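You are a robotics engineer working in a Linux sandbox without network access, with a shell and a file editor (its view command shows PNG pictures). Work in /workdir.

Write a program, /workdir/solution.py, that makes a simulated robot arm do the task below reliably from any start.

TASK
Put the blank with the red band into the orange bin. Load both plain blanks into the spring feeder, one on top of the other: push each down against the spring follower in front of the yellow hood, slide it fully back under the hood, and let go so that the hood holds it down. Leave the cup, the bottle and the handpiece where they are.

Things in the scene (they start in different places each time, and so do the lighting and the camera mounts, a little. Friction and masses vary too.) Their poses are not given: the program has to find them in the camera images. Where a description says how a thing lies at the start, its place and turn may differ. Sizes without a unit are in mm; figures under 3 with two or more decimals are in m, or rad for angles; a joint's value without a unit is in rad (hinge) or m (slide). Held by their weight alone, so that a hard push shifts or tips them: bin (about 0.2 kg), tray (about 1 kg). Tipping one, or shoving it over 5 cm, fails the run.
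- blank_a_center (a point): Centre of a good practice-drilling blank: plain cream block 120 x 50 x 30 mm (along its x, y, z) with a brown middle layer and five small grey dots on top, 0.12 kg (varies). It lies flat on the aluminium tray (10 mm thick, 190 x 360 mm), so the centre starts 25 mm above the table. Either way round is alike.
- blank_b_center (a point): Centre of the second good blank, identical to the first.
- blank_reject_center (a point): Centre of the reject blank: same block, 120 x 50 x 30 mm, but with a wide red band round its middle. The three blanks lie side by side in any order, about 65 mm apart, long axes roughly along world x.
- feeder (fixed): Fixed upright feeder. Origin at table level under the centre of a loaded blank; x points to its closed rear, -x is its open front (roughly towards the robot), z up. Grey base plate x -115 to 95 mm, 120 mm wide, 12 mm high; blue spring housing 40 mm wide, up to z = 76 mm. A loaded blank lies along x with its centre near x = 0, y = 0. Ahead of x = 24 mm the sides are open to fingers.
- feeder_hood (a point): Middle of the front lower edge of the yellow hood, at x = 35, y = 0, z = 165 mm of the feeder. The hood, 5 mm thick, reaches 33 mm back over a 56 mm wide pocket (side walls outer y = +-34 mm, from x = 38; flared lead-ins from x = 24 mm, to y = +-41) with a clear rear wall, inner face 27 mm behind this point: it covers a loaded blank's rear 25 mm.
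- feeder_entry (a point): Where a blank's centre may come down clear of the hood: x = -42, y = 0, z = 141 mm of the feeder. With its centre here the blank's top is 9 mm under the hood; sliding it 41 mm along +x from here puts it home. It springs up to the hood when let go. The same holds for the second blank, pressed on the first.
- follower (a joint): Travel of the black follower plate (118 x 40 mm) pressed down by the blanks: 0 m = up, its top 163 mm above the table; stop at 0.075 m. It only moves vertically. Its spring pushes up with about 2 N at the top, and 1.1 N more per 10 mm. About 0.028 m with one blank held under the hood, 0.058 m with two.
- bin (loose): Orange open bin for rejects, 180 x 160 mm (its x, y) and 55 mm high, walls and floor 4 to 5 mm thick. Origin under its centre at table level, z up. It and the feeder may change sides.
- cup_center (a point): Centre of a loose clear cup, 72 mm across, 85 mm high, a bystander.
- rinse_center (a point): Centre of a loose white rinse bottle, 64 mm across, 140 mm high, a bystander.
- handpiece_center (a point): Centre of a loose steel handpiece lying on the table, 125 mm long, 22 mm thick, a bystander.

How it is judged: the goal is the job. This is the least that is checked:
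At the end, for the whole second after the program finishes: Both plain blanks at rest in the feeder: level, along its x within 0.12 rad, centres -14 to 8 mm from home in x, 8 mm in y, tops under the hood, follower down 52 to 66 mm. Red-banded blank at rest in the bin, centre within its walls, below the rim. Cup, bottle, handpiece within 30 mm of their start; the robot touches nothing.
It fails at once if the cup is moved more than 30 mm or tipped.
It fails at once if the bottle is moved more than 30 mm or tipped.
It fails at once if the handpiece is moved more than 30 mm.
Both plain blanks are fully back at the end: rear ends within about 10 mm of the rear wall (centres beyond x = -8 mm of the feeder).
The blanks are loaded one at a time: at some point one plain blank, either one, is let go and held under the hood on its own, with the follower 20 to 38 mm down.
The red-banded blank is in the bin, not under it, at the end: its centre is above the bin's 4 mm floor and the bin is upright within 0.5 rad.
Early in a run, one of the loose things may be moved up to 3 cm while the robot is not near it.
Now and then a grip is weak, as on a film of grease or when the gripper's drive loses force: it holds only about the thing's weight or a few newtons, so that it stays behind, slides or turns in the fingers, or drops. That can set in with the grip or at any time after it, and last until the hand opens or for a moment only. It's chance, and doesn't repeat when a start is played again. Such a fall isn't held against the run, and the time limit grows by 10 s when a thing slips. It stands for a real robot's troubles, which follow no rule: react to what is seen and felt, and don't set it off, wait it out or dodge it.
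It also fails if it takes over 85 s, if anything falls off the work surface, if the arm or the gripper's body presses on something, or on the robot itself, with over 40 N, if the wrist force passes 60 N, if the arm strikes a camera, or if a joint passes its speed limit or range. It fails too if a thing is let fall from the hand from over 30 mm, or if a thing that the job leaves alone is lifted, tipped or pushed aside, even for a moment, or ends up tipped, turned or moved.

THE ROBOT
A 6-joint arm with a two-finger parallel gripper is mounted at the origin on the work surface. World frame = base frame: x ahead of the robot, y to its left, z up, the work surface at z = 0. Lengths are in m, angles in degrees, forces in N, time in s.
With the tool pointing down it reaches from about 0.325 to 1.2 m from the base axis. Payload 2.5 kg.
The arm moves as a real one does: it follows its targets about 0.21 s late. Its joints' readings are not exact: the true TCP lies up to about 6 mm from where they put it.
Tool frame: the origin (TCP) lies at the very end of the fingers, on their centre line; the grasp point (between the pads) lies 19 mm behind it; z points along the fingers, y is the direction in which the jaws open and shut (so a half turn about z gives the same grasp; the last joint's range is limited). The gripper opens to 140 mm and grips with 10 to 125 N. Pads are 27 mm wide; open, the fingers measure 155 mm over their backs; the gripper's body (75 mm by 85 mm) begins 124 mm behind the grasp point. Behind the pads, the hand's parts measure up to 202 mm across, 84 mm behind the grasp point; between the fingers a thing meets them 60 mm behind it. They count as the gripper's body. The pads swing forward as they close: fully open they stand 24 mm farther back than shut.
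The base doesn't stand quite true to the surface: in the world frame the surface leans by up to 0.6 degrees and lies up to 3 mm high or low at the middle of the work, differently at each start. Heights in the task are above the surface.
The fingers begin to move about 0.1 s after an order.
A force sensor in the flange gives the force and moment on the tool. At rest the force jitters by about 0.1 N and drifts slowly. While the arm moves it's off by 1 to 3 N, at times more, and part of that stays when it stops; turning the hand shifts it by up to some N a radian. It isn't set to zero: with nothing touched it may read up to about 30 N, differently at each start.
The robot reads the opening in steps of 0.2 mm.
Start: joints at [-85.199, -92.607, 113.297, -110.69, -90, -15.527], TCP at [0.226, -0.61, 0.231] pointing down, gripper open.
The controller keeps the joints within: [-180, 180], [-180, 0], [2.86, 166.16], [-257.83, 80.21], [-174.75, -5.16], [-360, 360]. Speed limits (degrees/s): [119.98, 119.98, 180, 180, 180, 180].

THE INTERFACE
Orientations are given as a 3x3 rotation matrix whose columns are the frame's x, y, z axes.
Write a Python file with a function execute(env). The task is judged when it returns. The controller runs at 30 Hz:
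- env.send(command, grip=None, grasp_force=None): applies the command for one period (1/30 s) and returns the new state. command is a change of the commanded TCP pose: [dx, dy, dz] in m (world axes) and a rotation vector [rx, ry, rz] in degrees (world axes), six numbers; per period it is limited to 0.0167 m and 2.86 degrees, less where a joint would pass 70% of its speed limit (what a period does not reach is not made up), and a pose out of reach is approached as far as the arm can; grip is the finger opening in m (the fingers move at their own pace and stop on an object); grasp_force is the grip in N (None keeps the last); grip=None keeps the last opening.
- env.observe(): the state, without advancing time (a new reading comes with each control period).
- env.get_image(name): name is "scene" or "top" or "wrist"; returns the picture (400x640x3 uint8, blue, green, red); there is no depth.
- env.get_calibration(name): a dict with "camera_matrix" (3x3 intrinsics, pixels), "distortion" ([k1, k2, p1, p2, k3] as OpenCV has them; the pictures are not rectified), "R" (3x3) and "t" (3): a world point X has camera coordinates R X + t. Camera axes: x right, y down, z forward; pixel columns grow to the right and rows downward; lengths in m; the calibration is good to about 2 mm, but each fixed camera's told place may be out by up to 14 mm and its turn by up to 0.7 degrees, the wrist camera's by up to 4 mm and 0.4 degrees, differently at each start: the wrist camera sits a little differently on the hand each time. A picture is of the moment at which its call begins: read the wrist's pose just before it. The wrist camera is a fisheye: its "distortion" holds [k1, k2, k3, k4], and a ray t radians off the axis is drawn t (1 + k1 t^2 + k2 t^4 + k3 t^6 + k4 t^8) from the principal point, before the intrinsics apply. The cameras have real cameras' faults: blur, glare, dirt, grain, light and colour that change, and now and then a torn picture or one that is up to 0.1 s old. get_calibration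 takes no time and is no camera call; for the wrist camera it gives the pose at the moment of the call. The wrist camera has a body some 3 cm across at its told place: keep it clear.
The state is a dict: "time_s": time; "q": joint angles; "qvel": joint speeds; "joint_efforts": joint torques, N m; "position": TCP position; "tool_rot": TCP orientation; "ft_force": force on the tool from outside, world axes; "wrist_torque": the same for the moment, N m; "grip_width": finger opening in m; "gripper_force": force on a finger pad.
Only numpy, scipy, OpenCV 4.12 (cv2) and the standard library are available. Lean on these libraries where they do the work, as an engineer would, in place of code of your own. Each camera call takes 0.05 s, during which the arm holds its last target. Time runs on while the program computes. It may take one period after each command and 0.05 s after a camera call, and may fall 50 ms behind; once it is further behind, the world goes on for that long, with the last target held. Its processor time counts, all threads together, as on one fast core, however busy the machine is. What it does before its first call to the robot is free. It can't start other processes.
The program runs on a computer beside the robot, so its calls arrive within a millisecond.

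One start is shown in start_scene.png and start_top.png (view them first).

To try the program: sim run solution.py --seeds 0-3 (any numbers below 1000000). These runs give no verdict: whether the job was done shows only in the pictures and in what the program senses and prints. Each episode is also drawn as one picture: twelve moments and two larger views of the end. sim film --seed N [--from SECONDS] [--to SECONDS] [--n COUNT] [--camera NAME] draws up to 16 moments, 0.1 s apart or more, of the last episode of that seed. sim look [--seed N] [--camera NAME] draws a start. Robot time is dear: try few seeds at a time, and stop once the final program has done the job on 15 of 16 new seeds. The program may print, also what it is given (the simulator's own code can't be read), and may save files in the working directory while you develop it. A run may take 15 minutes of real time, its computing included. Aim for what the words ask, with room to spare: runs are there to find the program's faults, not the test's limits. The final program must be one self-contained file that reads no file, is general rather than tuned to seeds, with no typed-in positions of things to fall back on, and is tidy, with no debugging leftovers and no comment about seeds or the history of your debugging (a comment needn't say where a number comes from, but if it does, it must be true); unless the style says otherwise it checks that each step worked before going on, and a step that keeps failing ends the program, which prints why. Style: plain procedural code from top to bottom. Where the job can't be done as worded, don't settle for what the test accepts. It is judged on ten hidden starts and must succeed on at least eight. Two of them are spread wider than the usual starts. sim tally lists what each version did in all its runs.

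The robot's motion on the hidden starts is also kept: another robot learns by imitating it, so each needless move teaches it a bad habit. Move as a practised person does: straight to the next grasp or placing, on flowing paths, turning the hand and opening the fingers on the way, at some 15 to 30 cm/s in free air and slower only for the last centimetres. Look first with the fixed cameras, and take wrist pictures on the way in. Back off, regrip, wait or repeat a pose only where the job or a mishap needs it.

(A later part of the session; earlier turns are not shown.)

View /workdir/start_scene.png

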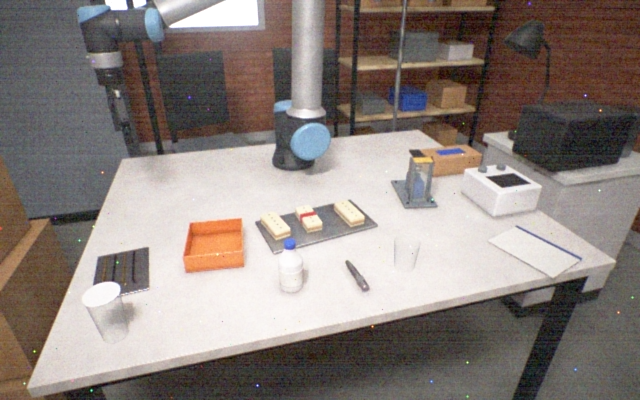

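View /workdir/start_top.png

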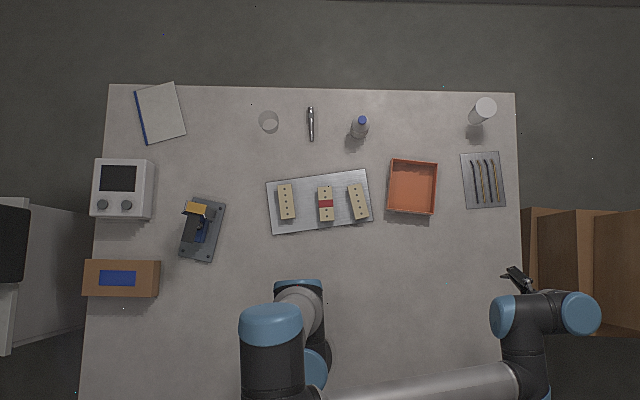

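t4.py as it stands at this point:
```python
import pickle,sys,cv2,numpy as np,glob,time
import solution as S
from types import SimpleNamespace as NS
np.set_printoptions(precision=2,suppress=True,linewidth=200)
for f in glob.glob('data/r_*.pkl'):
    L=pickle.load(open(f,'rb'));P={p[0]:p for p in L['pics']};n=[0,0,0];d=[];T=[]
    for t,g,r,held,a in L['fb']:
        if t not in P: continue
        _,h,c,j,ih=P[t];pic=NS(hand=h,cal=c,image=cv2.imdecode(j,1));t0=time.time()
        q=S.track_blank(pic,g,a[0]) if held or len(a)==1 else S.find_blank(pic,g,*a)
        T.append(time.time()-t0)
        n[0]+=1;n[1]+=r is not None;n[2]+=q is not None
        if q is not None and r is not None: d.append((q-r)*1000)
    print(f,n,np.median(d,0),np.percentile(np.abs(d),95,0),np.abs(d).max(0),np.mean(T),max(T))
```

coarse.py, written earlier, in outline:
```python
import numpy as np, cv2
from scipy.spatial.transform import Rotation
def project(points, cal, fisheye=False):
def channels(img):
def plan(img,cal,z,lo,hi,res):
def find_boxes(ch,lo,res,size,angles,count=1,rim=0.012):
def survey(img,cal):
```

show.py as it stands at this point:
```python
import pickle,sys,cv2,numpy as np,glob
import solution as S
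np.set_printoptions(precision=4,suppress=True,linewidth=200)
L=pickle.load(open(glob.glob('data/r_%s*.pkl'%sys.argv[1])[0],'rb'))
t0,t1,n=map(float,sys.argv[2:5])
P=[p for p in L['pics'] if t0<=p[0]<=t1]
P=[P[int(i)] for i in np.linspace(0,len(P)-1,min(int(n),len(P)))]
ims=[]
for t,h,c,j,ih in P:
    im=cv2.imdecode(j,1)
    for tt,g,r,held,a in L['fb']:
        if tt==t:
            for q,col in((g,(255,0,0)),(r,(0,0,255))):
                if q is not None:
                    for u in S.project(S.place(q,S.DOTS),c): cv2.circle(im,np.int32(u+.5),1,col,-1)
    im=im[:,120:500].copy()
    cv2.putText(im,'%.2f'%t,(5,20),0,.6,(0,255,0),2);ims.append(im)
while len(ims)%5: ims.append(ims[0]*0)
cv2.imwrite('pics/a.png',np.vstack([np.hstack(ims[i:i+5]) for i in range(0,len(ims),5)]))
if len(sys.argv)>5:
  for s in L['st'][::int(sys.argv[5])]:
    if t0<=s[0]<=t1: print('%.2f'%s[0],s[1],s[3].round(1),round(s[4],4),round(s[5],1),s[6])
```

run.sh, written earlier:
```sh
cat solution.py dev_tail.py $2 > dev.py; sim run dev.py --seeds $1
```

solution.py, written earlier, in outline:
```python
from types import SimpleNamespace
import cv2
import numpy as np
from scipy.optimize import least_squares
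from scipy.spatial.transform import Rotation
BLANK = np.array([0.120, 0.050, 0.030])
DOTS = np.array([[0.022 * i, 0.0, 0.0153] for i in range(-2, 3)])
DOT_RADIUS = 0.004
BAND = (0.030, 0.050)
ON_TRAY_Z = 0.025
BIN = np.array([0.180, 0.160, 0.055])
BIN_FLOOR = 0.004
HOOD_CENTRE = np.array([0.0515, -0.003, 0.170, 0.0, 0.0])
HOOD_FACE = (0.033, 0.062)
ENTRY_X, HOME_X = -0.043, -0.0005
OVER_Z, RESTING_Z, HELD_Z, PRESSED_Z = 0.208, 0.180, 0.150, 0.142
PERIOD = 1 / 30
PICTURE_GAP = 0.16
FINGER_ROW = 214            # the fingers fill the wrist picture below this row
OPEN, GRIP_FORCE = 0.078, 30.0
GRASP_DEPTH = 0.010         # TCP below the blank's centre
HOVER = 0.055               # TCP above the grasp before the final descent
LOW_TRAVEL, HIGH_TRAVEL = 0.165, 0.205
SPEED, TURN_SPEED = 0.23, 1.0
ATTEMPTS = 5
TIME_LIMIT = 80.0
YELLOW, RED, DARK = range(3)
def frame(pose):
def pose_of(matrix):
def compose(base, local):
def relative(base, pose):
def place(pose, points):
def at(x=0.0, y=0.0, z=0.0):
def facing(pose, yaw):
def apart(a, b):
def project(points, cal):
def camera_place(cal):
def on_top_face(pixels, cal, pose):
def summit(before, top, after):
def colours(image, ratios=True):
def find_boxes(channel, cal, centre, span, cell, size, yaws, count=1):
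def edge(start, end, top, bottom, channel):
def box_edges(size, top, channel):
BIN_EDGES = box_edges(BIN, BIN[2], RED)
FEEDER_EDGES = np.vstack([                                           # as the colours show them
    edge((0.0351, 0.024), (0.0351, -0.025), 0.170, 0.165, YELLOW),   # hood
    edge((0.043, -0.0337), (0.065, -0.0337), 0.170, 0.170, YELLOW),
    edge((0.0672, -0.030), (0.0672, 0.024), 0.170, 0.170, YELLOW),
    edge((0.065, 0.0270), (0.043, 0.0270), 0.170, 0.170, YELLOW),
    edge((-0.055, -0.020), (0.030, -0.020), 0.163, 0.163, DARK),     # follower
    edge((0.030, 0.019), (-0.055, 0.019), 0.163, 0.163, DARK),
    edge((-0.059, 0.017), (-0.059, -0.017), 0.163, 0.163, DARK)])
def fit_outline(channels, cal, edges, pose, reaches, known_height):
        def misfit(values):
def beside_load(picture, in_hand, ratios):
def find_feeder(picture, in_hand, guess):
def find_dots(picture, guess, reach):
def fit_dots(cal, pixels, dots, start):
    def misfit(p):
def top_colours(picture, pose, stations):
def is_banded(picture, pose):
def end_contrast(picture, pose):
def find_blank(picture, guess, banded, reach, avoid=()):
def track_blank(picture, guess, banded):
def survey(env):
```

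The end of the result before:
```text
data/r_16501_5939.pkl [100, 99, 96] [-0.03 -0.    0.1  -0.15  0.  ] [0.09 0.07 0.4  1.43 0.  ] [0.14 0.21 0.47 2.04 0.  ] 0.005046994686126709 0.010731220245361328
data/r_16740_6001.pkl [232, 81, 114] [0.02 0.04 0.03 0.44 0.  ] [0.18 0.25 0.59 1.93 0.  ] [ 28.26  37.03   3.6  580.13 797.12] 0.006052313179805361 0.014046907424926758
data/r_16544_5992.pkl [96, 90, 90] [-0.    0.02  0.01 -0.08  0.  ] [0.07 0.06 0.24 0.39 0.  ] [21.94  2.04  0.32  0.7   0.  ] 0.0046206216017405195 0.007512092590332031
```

```bash
cd /workdir; sed -i 's/        if q is not None and r is not None: d.append.*/&\n        if r is not None and (q is None or abs(q-r).max()>.005): print(f[7:12],round(t,2),held,h*1000,g*1000,r*1000,None if q is None else q*1000,len(S.find_dots(pic,g,.06)))/' t4.py; python3 t4.py; sh run.sh 0,3-9
```

```text
16501 3.17 False [ 467.43   -7.94  173.39 -213.58   -0.04] [505.92  73.15  24.13 -56.57   0.  ] [505.25  72.47  23.12 -53.65   0.  ] None 11
16501 9.78 False [ 583.51 -189.45  165.44  288.33    0.02] [497.65 -26.63  25.   523.6    0.  ] [504.24 -46.98  31.59 502.21   0.  ] None 5
16501 10.14 False [ 540.74 -109.6   165.94  405.49   -0.19] [504.24 -46.98  31.59 502.21   0.  ] [501.22 -43.7   24.51 482.97   0.  ] None 8
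data/r_16501_5939.pkl [100, 99, 96] [-0.03 -0.    0.1  -0.15  0.  ] [0.09 0.07 0.4  1.43 0.  ] [0.14 0.21 0.47 2.04 0.  ] 0.004658339023590088 0.011004209518432617
16740 17.59 False [ 452.08 -118.02  164.42 -231.84   -0.33] [ 471.73  -26.58   25.   -349.07    0.  ] [ 464.8   -20.5    26.88 -408.56    0.  ] [ 464.79  -20.17   26.38 -413.74    0.  ] 9
16740 21.98 True [ 482.62  390.5   195.13 -263.03   -0.7 ] [ 482.74  389.61  204.23 -261.11   -0.09] [454.95 352.61 200.47 314.76 769.91] [ 482.67  389.64  204.06 -261.29   -0.09] 10
16740 27.76 False [ 419.03  395.02  240.03 -275.21   -0.05] [ 466.92  395.     23.49 -275.29    0.  ] [608.93 493.81  16.81 299.18   0.  ] [587.9  487.32  16.73 300.03   0.  ] 3
16740 32.23 True [ 483.45  391.46  195.43 -286.14   -0.66] [ 483.55  390.65  203.24 -284.12   -0.12] [455.53 354.24 203.22 298.02 797.01] [ 483.8   390.55  203.94 -282.11   -0.12] 10
data/r_16740_6001.pkl [232, 81, 114] [0.02 0.04 0.03 0.44 0.  ] [0.18 0.25 0.59 1.93 0.  ] [ 28.26  37.03   3.6  580.13 797.12] 0.0058385400936521335 0.012709856033325195
16544 16.36 False [ 563.7  -301.16  127.76  -94.85   -0.8 ] [ 563.74 -301.76  139.43  -96.02   -0.  ] [ 563.59 -302.23  144.09  -92.58   -0.  ] [ 541.64 -300.19  144.02  -92.07   -0.  ] 7
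16544 24.12 False [ 563.6  -301.15  126.8   -93.57   -0.77] [ 563.74 -301.76  139.43  -96.02   -0.  ] [ 563.41 -302.33  144.06  -93.16   -0.  ] [ 541.5  -300.28  144.12  -93.     -0.  ] 7
data/r_16544_5992.pkl [96, 90, 90] [-0.    0.02  0.01 -0.08  0.  ] [0.07 0.06 0.24 0.39 0.  ] [21.94  2.04  0.32  0.7   0.  ] 0.004397821923096974 0.007900714874267578
seed 0: ran (11.34 s, 0.09 s of it while the program computed)
  peaks (forces smoothed over 0.04 s; joint_speed as a share of its limit): {'wrist_N': 9.51, 'joint_speed': 0.36}
  printed:
    Stopped: the wrist camera does not show the bin
       key 16740_6001 held misses 0 / 26
seed 3: ran (27.29 s, 0.23 s of it while the program computed)
  peaks (forces smoothed over 0.04 s; joint_speed as a share of its limit): {'wrist_N': 14.6, 'joint_speed': 0.32}
  printed:
    7.5 s: the reject is in place
    15.1 s: the first blank slipped in the fingers in the feeder
       seated mm [-38.1   0.  180.   -0.   -0. ] grip [-0.   0.   9.5 -0.   0. ] feeder [ 0.5162  0.4031 -0.0022 -0.3007  0.    ] table -0.0039 8
    Stopped: the first blank cannot be found lying dots up
       key 16922_5747 held misses 4 / 50
seed 4: ran (26.19 s, 0.17 s of it while the program computed)
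  peaks (forces smoothed over 0.04 s; joint_speed as a share of its limit): {'wrist_N': 9.79, 'joint_speed': 0.28}
  printed:
    8.4 s: the reject is in place
       seated mm [  0.   -0.2 152.6   2.9  -0. ] grip [ 0.2  0.4  8.2 -1.   0.6] feeder [ 0.5049  0.2949 -0.0042  0.1271  0.    ] table -0.0009 8
    16.7 s: the first blank is in place
       seated mm [ -0.1  -0.  152.5  -0.6  -0. ] grip [0.1 0.2 8.6 3.2 0.5] feeder [ 0.5049  0.2949 -0.0042  0.1271  0.    ] table -0.0009 8
    24.0 s: the second blank is in place
       key 16717_6069 held misses 1 / 71
seed 5: ran (9.79 s, 0.09 s of it while the program computed)
  peaks (forces smoothed over 0.04 s; joint_speed as a share of its limit): {'wrist_N': 9.19, 'joint_speed': 0.33}
  printed:
    Stopped: the wrist camera does not show the bin
       key 16788_5915 held misses 0 / 19
seed 6: ran (27.77 s, 0.18 s of it while the program computed)
  peaks (forces smoothed over 0.04 s; joint_speed as a share of its limit): {'wrist_N': 11.03, 'joint_speed': 0.36}
  printed:
    8.4 s: the reject is in place
       seated mm [ -0.7  -0.6 150.5   2.4  -0. ] grip [ 0.4 -1.   9.   0.9  0.6] feeder [ 0.3903 -0.2905  0.0034  0.0757  0.    ] table 0.0039 8
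    17.0 s: the first blank is in place
       seated mm [ -0.9  -0.5 150.5   2.3  -0. ] grip [ 0.2 -1.   8.8 -0.9  0.6] feeder [ 0.3903 -0.2905  0.0034  0.0757  0.    ] table 0.0039 8
    25.6 s: the second blank is in place
       key 16471_6123 held misses 0 / 75
seed 7: ran (9.31 s, 0.07 s of it while the program computed)
  peaks (forces smoothed over 0.04 s; joint_speed as a share of its limit): {'wrist_N': 9.74, 'joint_speed': 0.26}
  printed:
    Stopped: the wrist camera does not show the bin
       key 16471_6077 held misses 0 / 21
seed 8: ran (9.67 s, 0.07 s of it while the program computed)
  peaks (forces smoothed over 0.04 s; joint_speed as a share of its limit): {'wrist_N': 12.46, 'joint_speed': 0.32}
  printed:
    Stopped: the wrist camera does not show the bin
       key 16881_5993 held misses 0 / 25
seed 9: ran (26.21 s, 0.16 s of it while the program computed)
  peaks (forces smoothed over 0.04 s; joint_speed as a share of its limit): {'wrist_N': 11.46, 'joint_speed': 0.4}
  printed:
    8.4 s: the reject is in place
       seated mm [ -0.5   0.1 150.2  -1.6  -0. ] grip [ 0.2 -1.5 10.7  1.1  0.6] feeder [ 0.4802  0.2404 -0.0029 -0.1308  0.    ] table -0.0015 8
    16.5 s: the first blank is in place
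       seated mm [ -0.5   0.2 150.2  -1.9  -0. ] grip [-0.4 -1.5  9.1  0.1  0.5] feeder [ 0.4802  0.2404 -0.0029 -0.1308  0.    ] table -0.0015 8
    24.0 s: the second blank is in place
       key 16649_6228 held misses 0 / 68
seed 0 drawn, picture: /workdir/pics/film_33_0.png
seed 3 drawn, picture: /workdir/pics/film_33_3.png
seed 4 drawn, picture: /workdir/pics/film_33_4.png
seed 5 drawn, picture: /workdir/pics/film_33_5.png
seed 6 drawn, picture: /workdir/pics/film_33_6.png
seed 7 drawn, picture: /workdir/pics/film_33_7.png
seed 8 drawn, picture: /workdir/pics/film_33_8.png
seed 9 drawn, picture: /workdir/pics/film_33_9.png
8 run
```

```bash
cd /workdir; cat > t5.py <<'E'
import pickle,sys,cv2,numpy as np,glob,time
import solution as S
from types import SimpleNamespace as NS
from coarse import plan
out=[]
for k in ('16740','16788','16471_6077','16881'):
    L=pickle.load(open(glob.glob('data/r_%s*.pkl'%k)[0],'rb'));row=[]
    hh=L['pics'][-1][1]
    for i in (-14,-11,-1):
        t,h,c,j,ih=L['pics'][i]
        p=plan(cv2.imdecode(j,1),c,.055,hh[:2]-.14,hh[:2]+.14,.0005)[:560,:560].copy()
        for u in S.place(np.r_[hh[:2],0,hh[3],0],S.BIN_EDGES[:,:3]): cv2.circle(p,np.int32((u[:2]-hh[:2]+.14)/.0005),2,(255,0,0),-1)
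        row.append(p)
    out.append(np.hstack(row))
cv2.imwrite('pics/b.png',np.vstack(out))
E
python3 t5.py; python3 show.py 16922 14 19 20 2
```

View /workdir/pics/b.png

View /workdir/pics/a.png

```text
14.08 [ 0.4749  0.4158  0.1655 -0.2952 -0.    ] [2.7 0.6 2.5] 0.0484 38.7 [ 0.0002  0.0003  0.0062 -0.0002  0.    ]
14.15 [ 0.4751  0.4159  0.1591 -0.2968 -0.0002] [2.4 0.2 4.8] 0.0484 38.8 [ 0.0002  0.0003  0.0062 -0.0002  0.    ]
14.27 [ 0.4753  0.416   0.1473 -0.2991 -0.0003] [3.2 0.5 3.8] 0.0484 38.9 [0.0002 0.0003 0.0063 0.0003 0.    ]
14.33 [ 0.4754  0.416   0.1421 -0.2998 -0.0003] [3.7 0.4 5.8] 0.0484 38.9 [0.0002 0.0003 0.0063 0.0003 0.    ]
14.45 [ 0.4754  0.416   0.1352 -0.3004 -0.0003] [3.4 0.7 4.8] 0.0484 39.0 [0.0002 0.0003 0.0063 0.0009 0.    ]
14.52 [ 0.4754  0.416   0.1331 -0.3005 -0.0004] [2.9 0.8 5.6] 0.0484 39.0 [0.0002 0.0003 0.0063 0.0009 0.    ]
14.63 [ 0.4759  0.4159  0.1314 -0.3006 -0.0003] [1.4 0.8 5.2] 0.0484 39.0 [0.0002 0.0003 0.0063 0.001  0.    ]
14.70 [ 0.4769  0.4156  0.131  -0.3006 -0.0003] [1.1 1.8 5.7] 0.0484 39.0 [0.0002 0.0003 0.0063 0.001  0.    ]
14.82 [ 0.4818  0.4141  0.1308 -0.3005 -0.0004] [2.5 0.2 5.8] 0.0484 39.0 [0.0002 0.0003 0.0063 0.0015 0.    ]
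14.88 [ 0.4853  0.4131  0.1307 -0.3005 -0.0004] [1.  1.4 6. ] 0.0484 39.0 [0.0002 0.0003 0.0063 0.0015 0.    ]
15.00 [ 0.4937  0.4105  0.1307 -0.3006 -0.0005] [2.7 0.4 5.2] 0.0484 39.0 [0.0002 0.0003 0.0062 0.001  0.    ]
15.07 [ 0.4983  0.4091  0.1307 -0.3006 -0.0004] [2.1 0.1 5.7] 0.0484 39.0 [0.0002 0.0003 0.0062 0.001  0.    ]
15.18 [ 0.5065  0.4065  0.1307 -0.3007 -0.0005] [3.4 1.1 6.3] 0.0484 39.0 [-0.0218  0.0002  0.0063  0.0002  0.    ]
15.25 [ 0.5091  0.4057  0.1307 -0.3008 -0.0006] [3.8 0.6 6.3] 0.0484 39.0 [-0.0218  0.0002  0.0063  0.0002  0.    ]
15.37 [ 0.5069  0.4066  0.131  -0.3009 -0.0013] [ 6.9 -0.6  6.3] 0.0484 39.0 [-0.0218  0.0002  0.0062  0.0001  0.    ]
15.43 [ 0.5046  0.4073  0.1313 -0.3008 -0.0013] [ 6.4 -1.1  4.9] 0.0484 39.0 [-0.0218  0.0002  0.0062  0.0001  0.    ]
15.55 [ 0.5024  0.408   0.1339 -0.3007 -0.0012] [ 6.3 -0.6  4.3] 0.0484 39.0 [-0.0217  0.0002  0.0063  0.0003  0.    ]
15.62 [ 0.5018  0.4081  0.1364 -0.3007 -0.0011] [6.5 0.9 4.4] 0.0484 38.9 [-0.0217  0.0002  0.0063  0.0003  0.    ]
15.73 [ 0.5008  0.408   0.1436 -0.3008  0.0001] [ 10.7   0.2 -13.5] 0.0481 37.1 [-0.0218  0.0002  0.0063  0.0002  0.    ]
15.80 [ 0.5002  0.4077  0.1477 -0.3009  0.0011] [  9.3   0.1 -13.7] 0.0481 36.7 [-0.0218  0.0002  0.0063  0.0002  0.    ]
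15.92 [ 0.4999  0.4075  0.157  -0.301   0.0015] [  6.4  -0.2 -12.5] 0.0481 36.1 [-0.024   0.0003  0.008   0.0047  0.1947]
15.98 [ 0.5     0.4075  0.1614 -0.301  -0.0015] [  6.2  -1.2 -12.1] 0.0481 35.9 [-0.024   0.0003  0.008   0.0047  0.1947]
16.10 [ 0.5006  0.4072  0.1672 -0.3017 -0.0341] [  3.3   0.9 -10.4] 0.0481 35.6 [-0.0248  0.0003  0.0119  0.0007  0.3708]
16.17 [ 0.5009  0.407   0.169  -0.3019 -0.061 ] [ 4.9  0.4 -9.9] 0.0481 35.4 [-0.0248  0.0003  0.0119  0.0007  0.3708]
16.28 [ 0.5026  0.4064  0.1706 -0.3012 -0.149 ] [ 3.6  0.4 -9.1] 0.0481 35.2 [-0.0254  0.0003  0.0148  0.0023  0.4963]
16.35 [ 0.5032  0.4062  0.1712 -0.3005 -0.2023] [ 3.  -0.9 -9.2] 0.0481 35.1 [-0.0254  0.0003  0.0148  0.0023  0.4963]
16.47 [ 0.5052  0.4058  0.1718 -0.2985 -0.3148] [-0.5  0.1 -8. ] 0.0481 35.1 [-0.0254  0.0003  0.0148  0.0023  0.4963]
16.53 [ 0.5059  0.4056  0.1723 -0.298  -0.374 ] [ 1.2 -0.6 -8.9] 0.0481 34.9 [-0.0254  0.0003  0.0148  0.0023  0.4963]
16.65 [ 0.5064  0.4053  0.1734 -0.2989 -0.4465] [ 2.   0.6 -9.5] 0.0481 34.7 [-0.0254  0.0003  0.0148  0.0023  0.4963]
16.72 [ 0.5066  0.4053  0.1742 -0.3    -0.4677] [ 3.7 -0.2 -8.8] 0.0481 34.7 [-0.0254  0.0003  0.0148  0.0023  0.4963]
16.83 [ 0.5067  0.4052  0.175  -0.3012 -0.4851] [ 3.9  0.3 -9.1] 0.0481 34.7 [-0.0004  0.0002 -0.0111  0.0084  0.9289]
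16.90 [ 0.5066  0.4052  0.1753 -0.3017 -0.4894] [ 4.   1.  -9.5] 0.0481 34.8 [-0.0004  0.0002 -0.0111  0.0084  0.9289]
17.02 [ 0.5048  0.4061  0.1769 -0.3036 -0.4944] [ 6.  -0.7  3.9] 0.0481 35.2 [-0.0015  0.0004 -0.0138  0.006   0.9289]
17.08 [ 0.5029  0.4071  0.1783 -0.3052 -0.4967] [ 7.5 -0.1  3.9] 0.0481 35.3 [-0.0015  0.0004 -0.0138  0.006   0.9289]
17.20 [ 0.495   0.4096  0.1808 -0.3066 -0.498 ] [6.  0.8 3.1] 0.0481 35.3 None
17.27 [ 0.4917  0.4107  0.1819 -0.3069 -0.4986] [ 4.7 -0.1  2.6] 0.0481 35.3 None
17.33 [ 0.4919  0.4105  0.1817 -0.3065 -0.4981] [3.7 0.3 0. ] 0.0622 0.0 None
17.45 [ 0.4964  0.4091  0.1802 -0.306  -0.4976] [ 5.4 -0.  -0.8] 0.0779 0.0 None
17.52 [ 0.498   0.4085  0.1794 -0.3056 -0.4921] [ 4.   0.7 -1.7] 0.0779 0.0 None
17.63 [ 0.4974  0.4088  0.178  -0.3032 -0.4369] [ 5.1 -0.3  0.1] 0.0779 0.0 None
17.70 [ 0.4964  0.4093  0.178  -0.3028 -0.3952] [4.7 1.2 0.2] 0.0779 0.0 None
17.82 [ 0.4927  0.4105  0.177  -0.3001 -0.2928] [5.9 0.5 0.2] 0.0779 0.0 None
17.88 [ 0.4905  0.4112  0.1772 -0.2999 -0.2356] [ 3.9  0.4 -0.1] 0.0779 0.0 None
18.00 [ 0.4856  0.4126  0.1768 -0.2983 -0.1227] [ 6.1 -0.1  0.4] 0.0779 0.0 None
18.07 [ 0.4836  0.4132  0.1774 -0.2989 -0.0726] [ 6.1 -0.7  0.4] 0.0779 0.0 None
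18.18 [ 0.4815  0.4139  0.1783 -0.3002 -0.0263] [ 6.1 -1.2  0.2] 0.0779 0.0 None
18.25 [ 0.4808  0.4141  0.1786 -0.3006 -0.0143] [ 5.5 -0.4  0.4] 0.0779 0.0 None
18.37 [ 0.4802  0.4143  0.1788 -0.3007 -0.0048] [ 5.7 -0.1  0.6] 0.0779 0.0 None
18.43 [ 0.48    0.4143  0.1789 -0.3007 -0.0026] [ 5.7 -0.5  0.4] 0.0779 0.0 None
18.55 [ 0.4799  0.4144  0.1789 -0.3007 -0.0009] [ 5.7 -0.5 -0.2] 0.0779 0.0 None
18.62 [ 0.4799  0.4144  0.1789 -0.3007 -0.0005] [ 5.7 -0.1  0.1] 0.0779 0.0 None
18.73 [ 0.4798  0.4144  0.1789 -0.3007 -0.0002] [5.7 0.  0.1] 0.0779 0.0 None
18.80 [ 0.4798  0.4144  0.179  -0.3007 -0.0001] [ 5.3 -0.1  0.1] 0.0779 0.0 None
18.92 [ 0.4798  0.4144  0.179  -0.3007 -0.    ] [ 5.4 -0.2  0.3] 0.0779 0.0 None
18.98 [ 0.4798  0.4144  0.1789 -0.3007 -0.    ] [ 5.5 -0.   0.1] 0.0779 0.0 None
```

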